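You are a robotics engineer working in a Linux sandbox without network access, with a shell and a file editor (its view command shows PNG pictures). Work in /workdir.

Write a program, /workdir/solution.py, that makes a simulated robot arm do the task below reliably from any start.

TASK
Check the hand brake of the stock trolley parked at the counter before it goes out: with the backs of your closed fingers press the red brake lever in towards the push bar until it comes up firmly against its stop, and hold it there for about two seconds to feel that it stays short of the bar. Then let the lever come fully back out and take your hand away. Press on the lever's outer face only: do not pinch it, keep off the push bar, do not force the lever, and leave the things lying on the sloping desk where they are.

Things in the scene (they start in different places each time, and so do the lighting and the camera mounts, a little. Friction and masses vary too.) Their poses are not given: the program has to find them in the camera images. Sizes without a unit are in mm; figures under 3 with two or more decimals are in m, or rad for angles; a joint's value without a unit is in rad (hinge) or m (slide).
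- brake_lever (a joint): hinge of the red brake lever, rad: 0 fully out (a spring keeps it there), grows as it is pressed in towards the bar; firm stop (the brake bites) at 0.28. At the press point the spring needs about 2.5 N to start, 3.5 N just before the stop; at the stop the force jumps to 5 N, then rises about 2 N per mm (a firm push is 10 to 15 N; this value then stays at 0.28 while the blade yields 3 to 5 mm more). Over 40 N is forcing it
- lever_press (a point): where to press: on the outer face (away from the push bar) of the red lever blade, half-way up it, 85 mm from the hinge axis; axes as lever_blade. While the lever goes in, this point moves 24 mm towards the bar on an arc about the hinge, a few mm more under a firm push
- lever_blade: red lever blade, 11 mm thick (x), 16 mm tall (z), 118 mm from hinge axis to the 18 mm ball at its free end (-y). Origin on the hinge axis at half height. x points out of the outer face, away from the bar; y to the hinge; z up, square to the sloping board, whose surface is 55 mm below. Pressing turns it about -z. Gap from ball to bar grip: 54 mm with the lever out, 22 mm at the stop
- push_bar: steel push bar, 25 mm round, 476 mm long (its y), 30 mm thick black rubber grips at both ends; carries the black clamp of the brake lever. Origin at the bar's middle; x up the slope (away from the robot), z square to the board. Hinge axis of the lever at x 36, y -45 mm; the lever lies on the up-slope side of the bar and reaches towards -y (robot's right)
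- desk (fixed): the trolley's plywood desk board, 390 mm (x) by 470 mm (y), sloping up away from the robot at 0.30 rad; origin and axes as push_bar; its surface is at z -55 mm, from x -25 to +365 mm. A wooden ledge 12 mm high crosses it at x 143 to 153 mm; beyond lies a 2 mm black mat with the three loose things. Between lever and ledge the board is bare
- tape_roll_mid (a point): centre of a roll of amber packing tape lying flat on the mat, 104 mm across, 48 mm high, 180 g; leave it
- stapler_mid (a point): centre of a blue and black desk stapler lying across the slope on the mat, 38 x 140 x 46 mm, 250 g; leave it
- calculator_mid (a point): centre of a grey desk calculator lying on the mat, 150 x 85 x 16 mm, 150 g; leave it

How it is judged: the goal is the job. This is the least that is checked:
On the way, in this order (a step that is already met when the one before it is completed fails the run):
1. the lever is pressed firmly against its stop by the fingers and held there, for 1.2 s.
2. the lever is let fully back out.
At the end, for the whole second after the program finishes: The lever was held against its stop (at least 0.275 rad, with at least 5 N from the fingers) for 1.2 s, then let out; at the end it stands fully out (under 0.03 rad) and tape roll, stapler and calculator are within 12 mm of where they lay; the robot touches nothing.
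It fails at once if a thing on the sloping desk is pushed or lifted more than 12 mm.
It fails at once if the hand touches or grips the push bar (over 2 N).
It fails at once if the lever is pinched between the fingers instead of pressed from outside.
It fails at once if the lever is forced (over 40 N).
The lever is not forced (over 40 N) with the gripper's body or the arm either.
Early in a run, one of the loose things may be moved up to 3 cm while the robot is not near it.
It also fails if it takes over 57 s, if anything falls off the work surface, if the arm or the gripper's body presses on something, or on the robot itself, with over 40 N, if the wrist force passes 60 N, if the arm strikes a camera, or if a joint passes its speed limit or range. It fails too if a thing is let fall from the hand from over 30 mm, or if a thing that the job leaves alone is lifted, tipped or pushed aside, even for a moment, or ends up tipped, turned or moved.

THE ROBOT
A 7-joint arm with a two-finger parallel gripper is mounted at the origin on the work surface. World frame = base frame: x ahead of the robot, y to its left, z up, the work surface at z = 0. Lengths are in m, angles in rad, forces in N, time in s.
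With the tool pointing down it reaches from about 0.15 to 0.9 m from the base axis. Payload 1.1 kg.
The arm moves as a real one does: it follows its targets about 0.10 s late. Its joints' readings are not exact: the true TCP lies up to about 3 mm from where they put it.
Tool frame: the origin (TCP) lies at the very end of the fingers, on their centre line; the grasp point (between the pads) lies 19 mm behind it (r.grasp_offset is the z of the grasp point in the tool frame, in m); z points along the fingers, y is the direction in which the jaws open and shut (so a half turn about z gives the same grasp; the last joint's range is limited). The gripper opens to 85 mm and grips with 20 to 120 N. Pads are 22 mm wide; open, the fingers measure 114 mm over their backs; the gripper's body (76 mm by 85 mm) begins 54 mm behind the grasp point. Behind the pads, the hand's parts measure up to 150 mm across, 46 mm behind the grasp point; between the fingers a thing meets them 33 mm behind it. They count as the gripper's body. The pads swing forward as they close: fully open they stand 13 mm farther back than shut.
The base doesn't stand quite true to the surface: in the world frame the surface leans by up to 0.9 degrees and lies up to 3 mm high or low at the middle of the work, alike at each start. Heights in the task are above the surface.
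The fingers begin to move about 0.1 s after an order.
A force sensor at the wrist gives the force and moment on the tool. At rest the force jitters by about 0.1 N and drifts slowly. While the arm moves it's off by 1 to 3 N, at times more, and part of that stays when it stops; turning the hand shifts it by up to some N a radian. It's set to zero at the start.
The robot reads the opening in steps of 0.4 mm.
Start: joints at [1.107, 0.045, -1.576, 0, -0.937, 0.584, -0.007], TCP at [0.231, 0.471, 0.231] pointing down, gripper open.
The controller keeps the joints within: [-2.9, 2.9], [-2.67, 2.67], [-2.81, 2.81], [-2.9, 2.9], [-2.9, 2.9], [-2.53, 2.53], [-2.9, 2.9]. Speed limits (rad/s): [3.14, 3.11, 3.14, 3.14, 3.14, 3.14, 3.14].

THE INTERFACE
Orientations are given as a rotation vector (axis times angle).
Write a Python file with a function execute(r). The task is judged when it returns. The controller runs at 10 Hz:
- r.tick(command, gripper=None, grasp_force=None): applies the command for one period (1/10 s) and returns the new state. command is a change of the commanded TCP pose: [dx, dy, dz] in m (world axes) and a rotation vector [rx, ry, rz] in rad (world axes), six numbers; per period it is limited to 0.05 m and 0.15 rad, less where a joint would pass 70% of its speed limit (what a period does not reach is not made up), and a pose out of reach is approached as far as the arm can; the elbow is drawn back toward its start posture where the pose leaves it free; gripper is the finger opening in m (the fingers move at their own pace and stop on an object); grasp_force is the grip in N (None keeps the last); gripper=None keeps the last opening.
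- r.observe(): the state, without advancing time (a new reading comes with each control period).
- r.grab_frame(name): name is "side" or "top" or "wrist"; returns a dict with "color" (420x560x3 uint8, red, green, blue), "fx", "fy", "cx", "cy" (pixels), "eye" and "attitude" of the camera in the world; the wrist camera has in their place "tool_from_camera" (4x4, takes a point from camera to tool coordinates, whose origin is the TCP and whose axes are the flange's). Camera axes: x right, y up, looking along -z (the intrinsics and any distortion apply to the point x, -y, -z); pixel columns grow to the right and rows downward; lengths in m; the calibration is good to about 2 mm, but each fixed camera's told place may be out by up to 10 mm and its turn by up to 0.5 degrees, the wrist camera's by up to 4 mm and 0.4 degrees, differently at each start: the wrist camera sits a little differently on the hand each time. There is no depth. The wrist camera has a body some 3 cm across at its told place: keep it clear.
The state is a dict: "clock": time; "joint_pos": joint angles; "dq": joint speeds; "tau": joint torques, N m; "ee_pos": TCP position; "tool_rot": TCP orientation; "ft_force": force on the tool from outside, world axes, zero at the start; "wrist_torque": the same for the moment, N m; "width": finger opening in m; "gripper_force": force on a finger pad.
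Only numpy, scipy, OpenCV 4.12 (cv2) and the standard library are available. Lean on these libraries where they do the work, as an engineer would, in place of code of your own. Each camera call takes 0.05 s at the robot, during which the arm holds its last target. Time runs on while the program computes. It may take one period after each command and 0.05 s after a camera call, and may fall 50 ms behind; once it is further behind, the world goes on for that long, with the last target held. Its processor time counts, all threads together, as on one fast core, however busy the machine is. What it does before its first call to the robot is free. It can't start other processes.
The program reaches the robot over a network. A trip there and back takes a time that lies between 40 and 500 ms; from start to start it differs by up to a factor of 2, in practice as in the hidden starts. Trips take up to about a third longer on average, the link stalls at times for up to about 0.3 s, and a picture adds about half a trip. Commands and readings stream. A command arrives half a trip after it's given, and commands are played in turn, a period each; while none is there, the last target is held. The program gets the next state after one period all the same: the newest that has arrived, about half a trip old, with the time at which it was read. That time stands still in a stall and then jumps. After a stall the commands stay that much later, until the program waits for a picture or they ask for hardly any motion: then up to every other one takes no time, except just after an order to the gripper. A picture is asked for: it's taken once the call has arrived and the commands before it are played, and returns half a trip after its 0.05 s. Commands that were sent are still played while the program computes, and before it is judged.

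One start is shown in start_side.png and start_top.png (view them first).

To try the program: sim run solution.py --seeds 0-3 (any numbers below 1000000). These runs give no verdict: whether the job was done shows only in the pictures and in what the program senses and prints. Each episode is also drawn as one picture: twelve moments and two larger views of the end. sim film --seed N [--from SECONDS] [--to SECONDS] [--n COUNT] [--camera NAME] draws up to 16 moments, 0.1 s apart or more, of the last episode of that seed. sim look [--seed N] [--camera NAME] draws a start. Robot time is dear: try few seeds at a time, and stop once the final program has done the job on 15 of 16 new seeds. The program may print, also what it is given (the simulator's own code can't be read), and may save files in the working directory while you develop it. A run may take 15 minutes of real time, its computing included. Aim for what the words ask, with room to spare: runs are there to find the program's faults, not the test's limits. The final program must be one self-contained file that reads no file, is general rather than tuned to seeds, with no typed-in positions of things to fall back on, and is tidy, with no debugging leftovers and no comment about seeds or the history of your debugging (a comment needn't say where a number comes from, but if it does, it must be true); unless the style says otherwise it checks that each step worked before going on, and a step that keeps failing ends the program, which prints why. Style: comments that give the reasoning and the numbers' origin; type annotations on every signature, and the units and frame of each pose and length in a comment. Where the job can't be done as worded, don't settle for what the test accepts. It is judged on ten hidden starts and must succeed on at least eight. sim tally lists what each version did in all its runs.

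View /workdir/start_side.png

View /workdir/start_top.png

```bash
cd /workdir; ls -la; sim --help; sim run --help; sim look --help; sim film --help; nproc; python3 -c "import cv2,scipy,numpy;print(cv2.__version__,scipy.__version__,numpy.__version__)"
```

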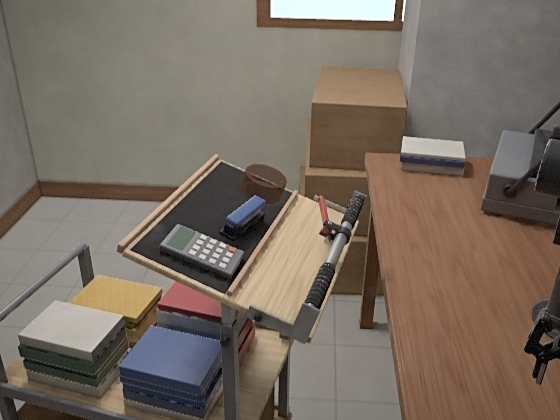

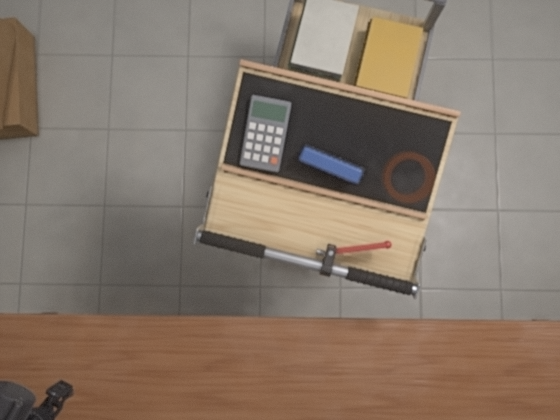

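```text
total 592
drwxr-xr-x  3 agent agent   4096 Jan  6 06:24 .
drwxr-xr-x 23 root  root    4096 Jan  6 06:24 ..
drwxr-xr-x  2 agent agent   4096 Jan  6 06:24 pics
-rw-r--r--  1 agent agent 316385 Jan  1  1970 start_side.png
-rw-r--r--  1 agent agent 273124 Jan  1  1970 start_top.png
usage: sim [-h] {run,look,film,tally} ...

positional arguments:
  {run,look,film,tally}

options:
  -h, --help            show this help message and exit
usage: sim run [-h] [--seeds SEEDS] [--film] program

positional arguments:
  program

options:
  -h, --help     show this help message and exit
  --seeds SEEDS
  --film
usage: sim look [-h] [--seed SEED] [--camera CAMERA]

options:
  -h, --help       show this help message and exit
  --seed SEED
  --camera CAMERA
usage: sim film [-h] [--seed SEED] [--from START] [--to STOP] [--n N]
                [--camera CAMERA]

options:
  -h, --help       show this help message and exit
  --seed SEED
  --from START
  --to STOP
  --n N
  --camera CAMERA
4
4.12.0 1.16.1 2.3.5
```

```bash
cd /workdir; for s in 1 2 3 4 5 6; do sim look --seed $s --camera top; sim look --seed $s --camera side; done; sim look --seed 1 --camera wrist; ls pics
cat > probe.py <<'E'
import numpy as np, cv2, pickle
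def execute(r):
    s=r.observe(); print(s, r.grasp_offset, [a for a in dir(r) if a[0]!='_'])
    for n in ("top","side","wrist"):
        f=r.grab_frame(n); print(n,{k:v for k,v in f.items() if k!='color'}, r.observe()['clock'])
        pickle.dump(f,open(f'p_{n}.pkl','wb'))
E
sim run probe.py --seeds 0
```

```text
picture: /workdir/pics/look_1.png
picture: /workdir/pics/look_2.png
picture: /workdir/pics/look_3.png
picture: /workdir/pics/look_4.png
picture: /workdir/pics/look_5.png
picture: /workdir/pics/look_6.png
picture: /workdir/pics/look_7.png
picture: /workdir/pics/look_8.png
picture: /workdir/pics/look_9.png
picture: /workdir/pics/look_10.png
picture: /workdir/pics/look_11.png
picture: /workdir/pics/look_12.png
picture: /workdir/pics/look_13.png
look_1.png
look_10.png
look_11.png
look_12.png
look_13.png
look_2.png
look_3.png
look_4.png
look_5.png
look_6.png
look_7.png
look_8.png
look_9.png
seed 0: ran (1.98 s)
  peaks (forces smoothed over 0.04 s; joint_speed as a share of its limit): {'wrist_N': 0.02, 'joint_speed': 0.0}
  printed:
    {'clock': 0.0, 'joint_pos': array([ 1.10748258e+00,  4.51802612e-02, -1.57649725e+00,  9.16205178e-05,
           -9.36937567e-01,  5.84343353e-01, -7.45707866e-03]), 'dq': array([-1.00135872e-03, -3.92884045e-04, -9.62957859e-04, -5.09485083e-05,
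            7.59473319e-04,  1.89496327e-03,  4.19708325e-04]), 'tau': array([-2.91462465e-01, -2.90002618e+01,  2.14712979e+01, -7.45795087e-01,
            1.57231660e+00, -1.17568266e-02,  6.71226022e-02]), 'ee_pos': array([0.23090389, 0.47104911, 0.23061655]), 'tool_rot': array([ 2.66540791e+00,  1.66168785e+00, -1.90369924e-03]), 'ft_force': array([0., 0., 0.]), 'wrist_torque': array([-0.00175252, -0.0011336 , -0.00263607]), 'gripper_force': 0.0, 'width': 0.08549799999999999} -0.0187 ['MotionError', 'grab_frame', 'grasp_offset', 'observe', 'tick']
    top {'fx': 573.652805460047, 'fy': 573.652805460047, 'cx': 278.3135700499872, 'cy': 210.0458025690131, 'eye': array([0.47489779, 0.04802046, 1.34912096]), 'attitude': array([ 0.11391424, -0.12469991, -1.5771245 ])} 0.1583
    side {'fx': 580.5987268058688, 'fy': 580.5987268058688, 'cx': 284.48841103533243, 'cy': 219.83744897286502, 'eye': array([0.57300292, 1.02912125, 0.78909962]), 'attitude': array([ 0.02866519, -1.51878529, -2.63854594])} 0.4083
    wrist {'fx': 389.83679393064324, 'fy': 389.83679393064324, 'cx': 283.6595763391974, 'cy': 201.88178688734712, 'tool_from_camera': array([[ 5.24809363e-04,  9.56226505e-01,  2.92627058e-01,
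             7.60281198e-02],
           [ 9.99999789e-01, -3.89714842e-04, -5.19957357e-04,
            -3.99143278e-03],
           [-3.83155900e-04,  2.92627269e-01, -9.56226508e-01,
            -1.42368621e-01],
           [ 0.00000000e+00,  0.00000000e+00,  0.00000000e+00,
             1.00000000e+00]])} 0.6333
1 run
```

```bash
cd /workdir; python3 -c "
import cv2,numpy as np
I=[cv2.imread(f'pics/look_{i}.png') for i in range(1,14)]
print(I[0].shape)
cv2.imwrite('m_top.png',np.vstack([np.hstack(I[0:6:2]),np.hstack(I[6:12:2])]))
cv2.imwrite('m_side.png',np.vstack([np.hstack(I[1:6:2]),np.hstack(I[7:12:2])]))
"
```

View /workdir/m_top.png

View /workdir/m_side.png

View /workdir/pics/look_13.png

```text
(420, 560, 3)
```

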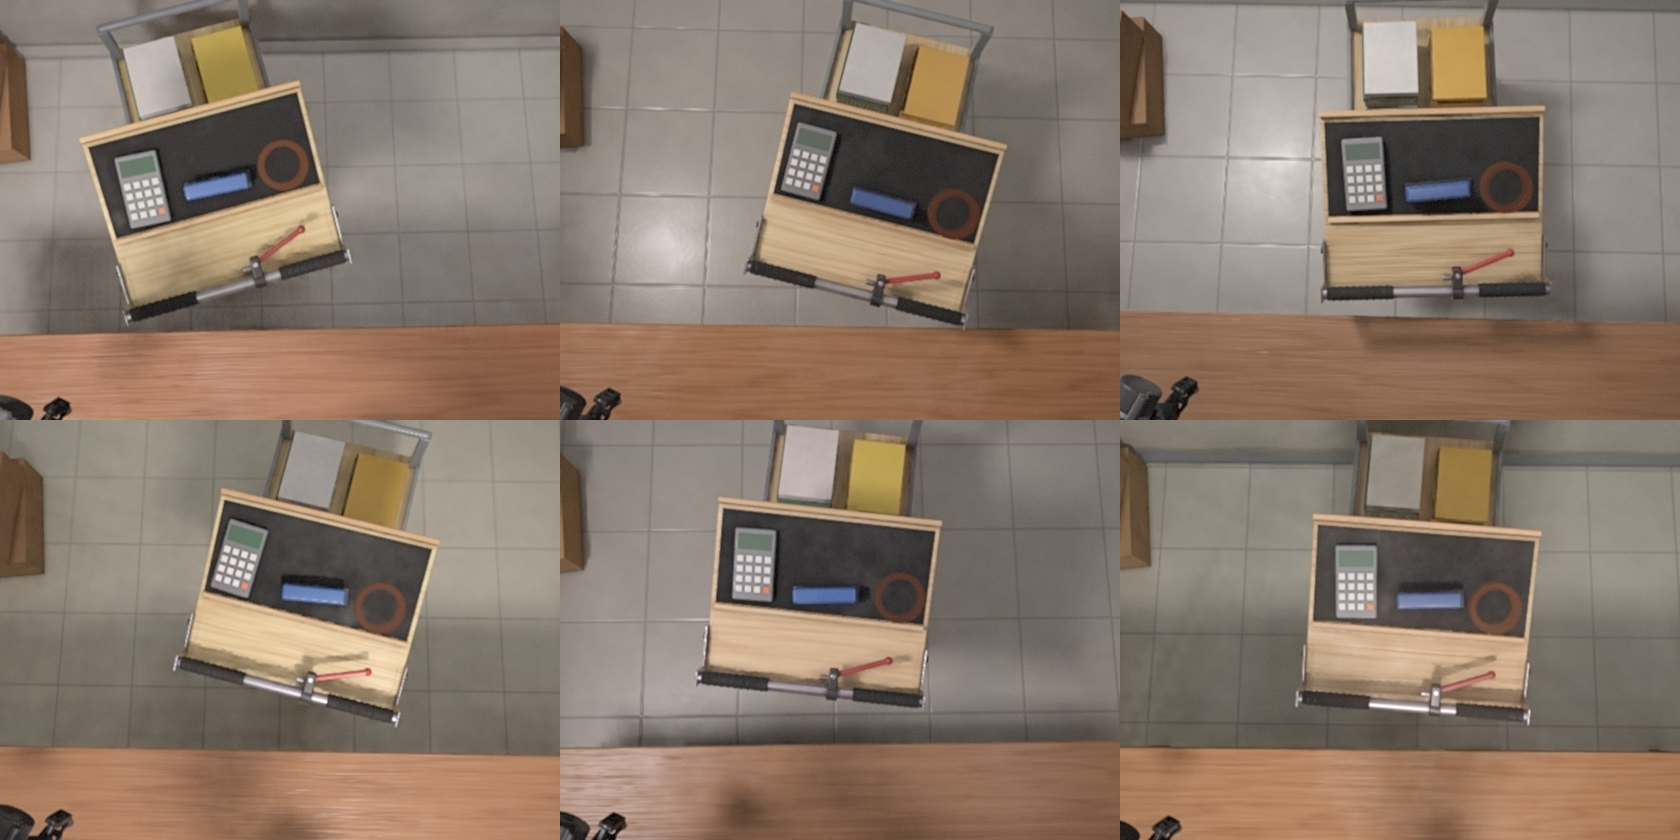

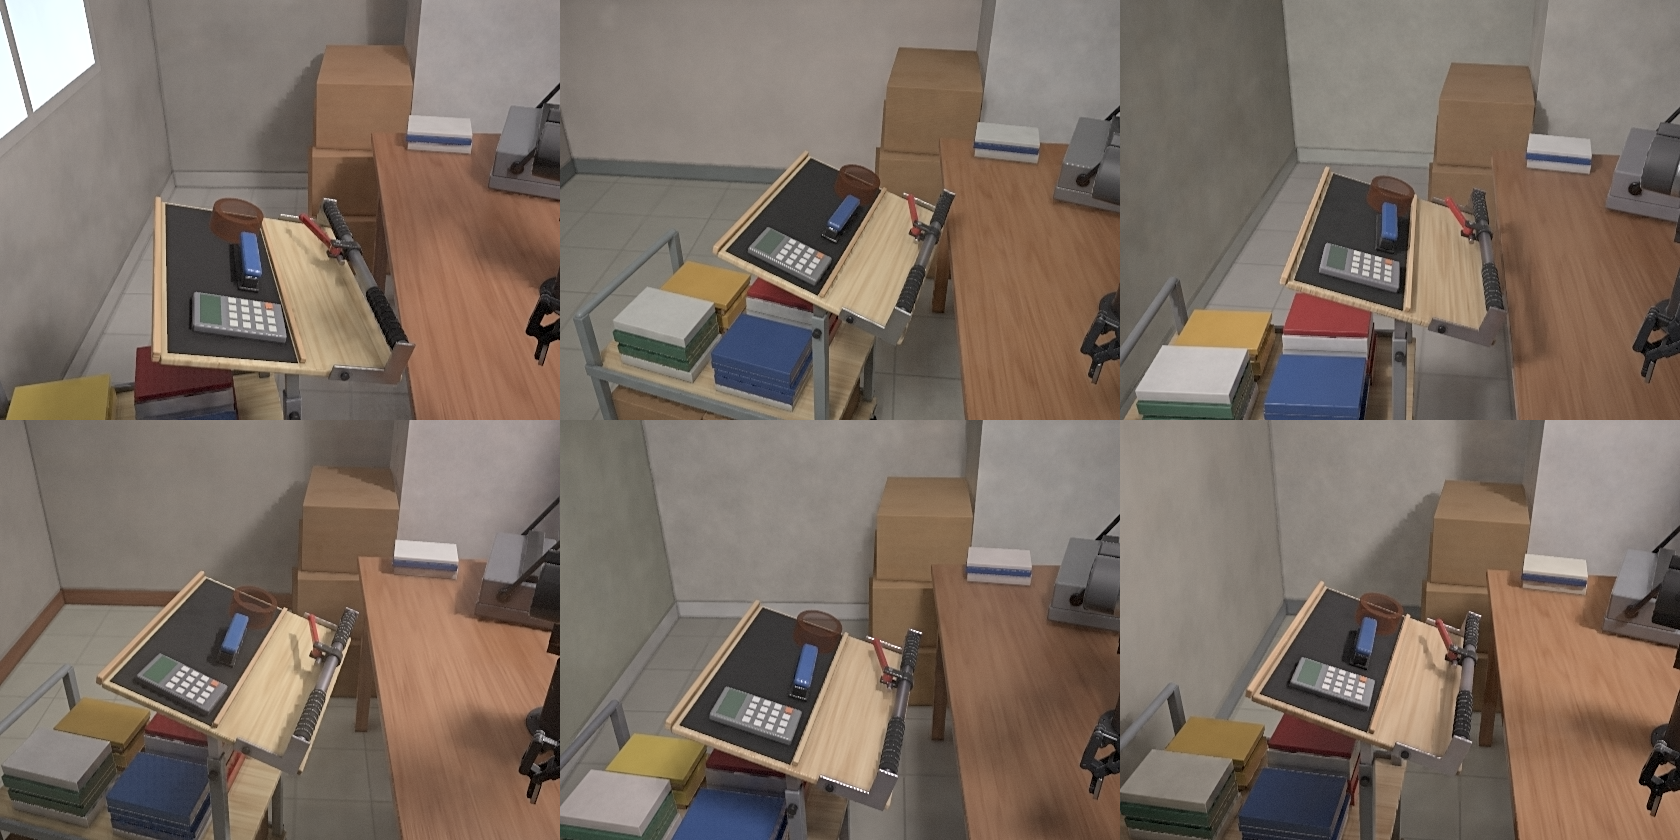

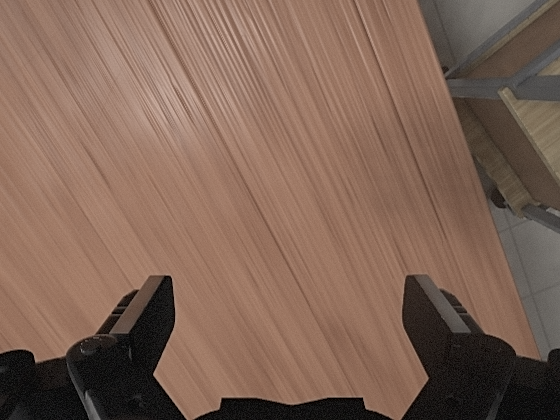

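```bash
cd /workdir; cat > t1.py <<'E'
import cv2,numpy as np,pickle
I=[cv2.imread(f'pics/look_{i}.png') for i in range(1,13)]
out=[]
for im in I:
    f=cv2.GaussianBlur(im.astype(np.float32),(0,0),0.7)
    b,g,r=f[...,0],f[...,1],f[...,2]
    red=(r-g-1.0*np.abs(g-b))/(r+g+b+30)
    out.append(cv2.applyColorMap(np.clip(red/0.4*255,0,255).astype(np.uint8),cv2.COLORMAP_JET))
cv2.imwrite('m.png',np.vstack([np.hstack(out[0:6:2]),np.hstack(out[6:12:2]),np.hstack(out[1:6:2])]))
a=I[0][200:320,220:360];b=I[1][180:300,270:410];c=I[9][180:300,270:410]
cv2.imwrite('z.png',cv2.resize(np.hstack([a,b,c]),None,fx=4,fy=4,interpolation=cv2.INTER_CUBIC))
E
python3 t1.py
```

View /workdir/m.png

View /workdir/z.png

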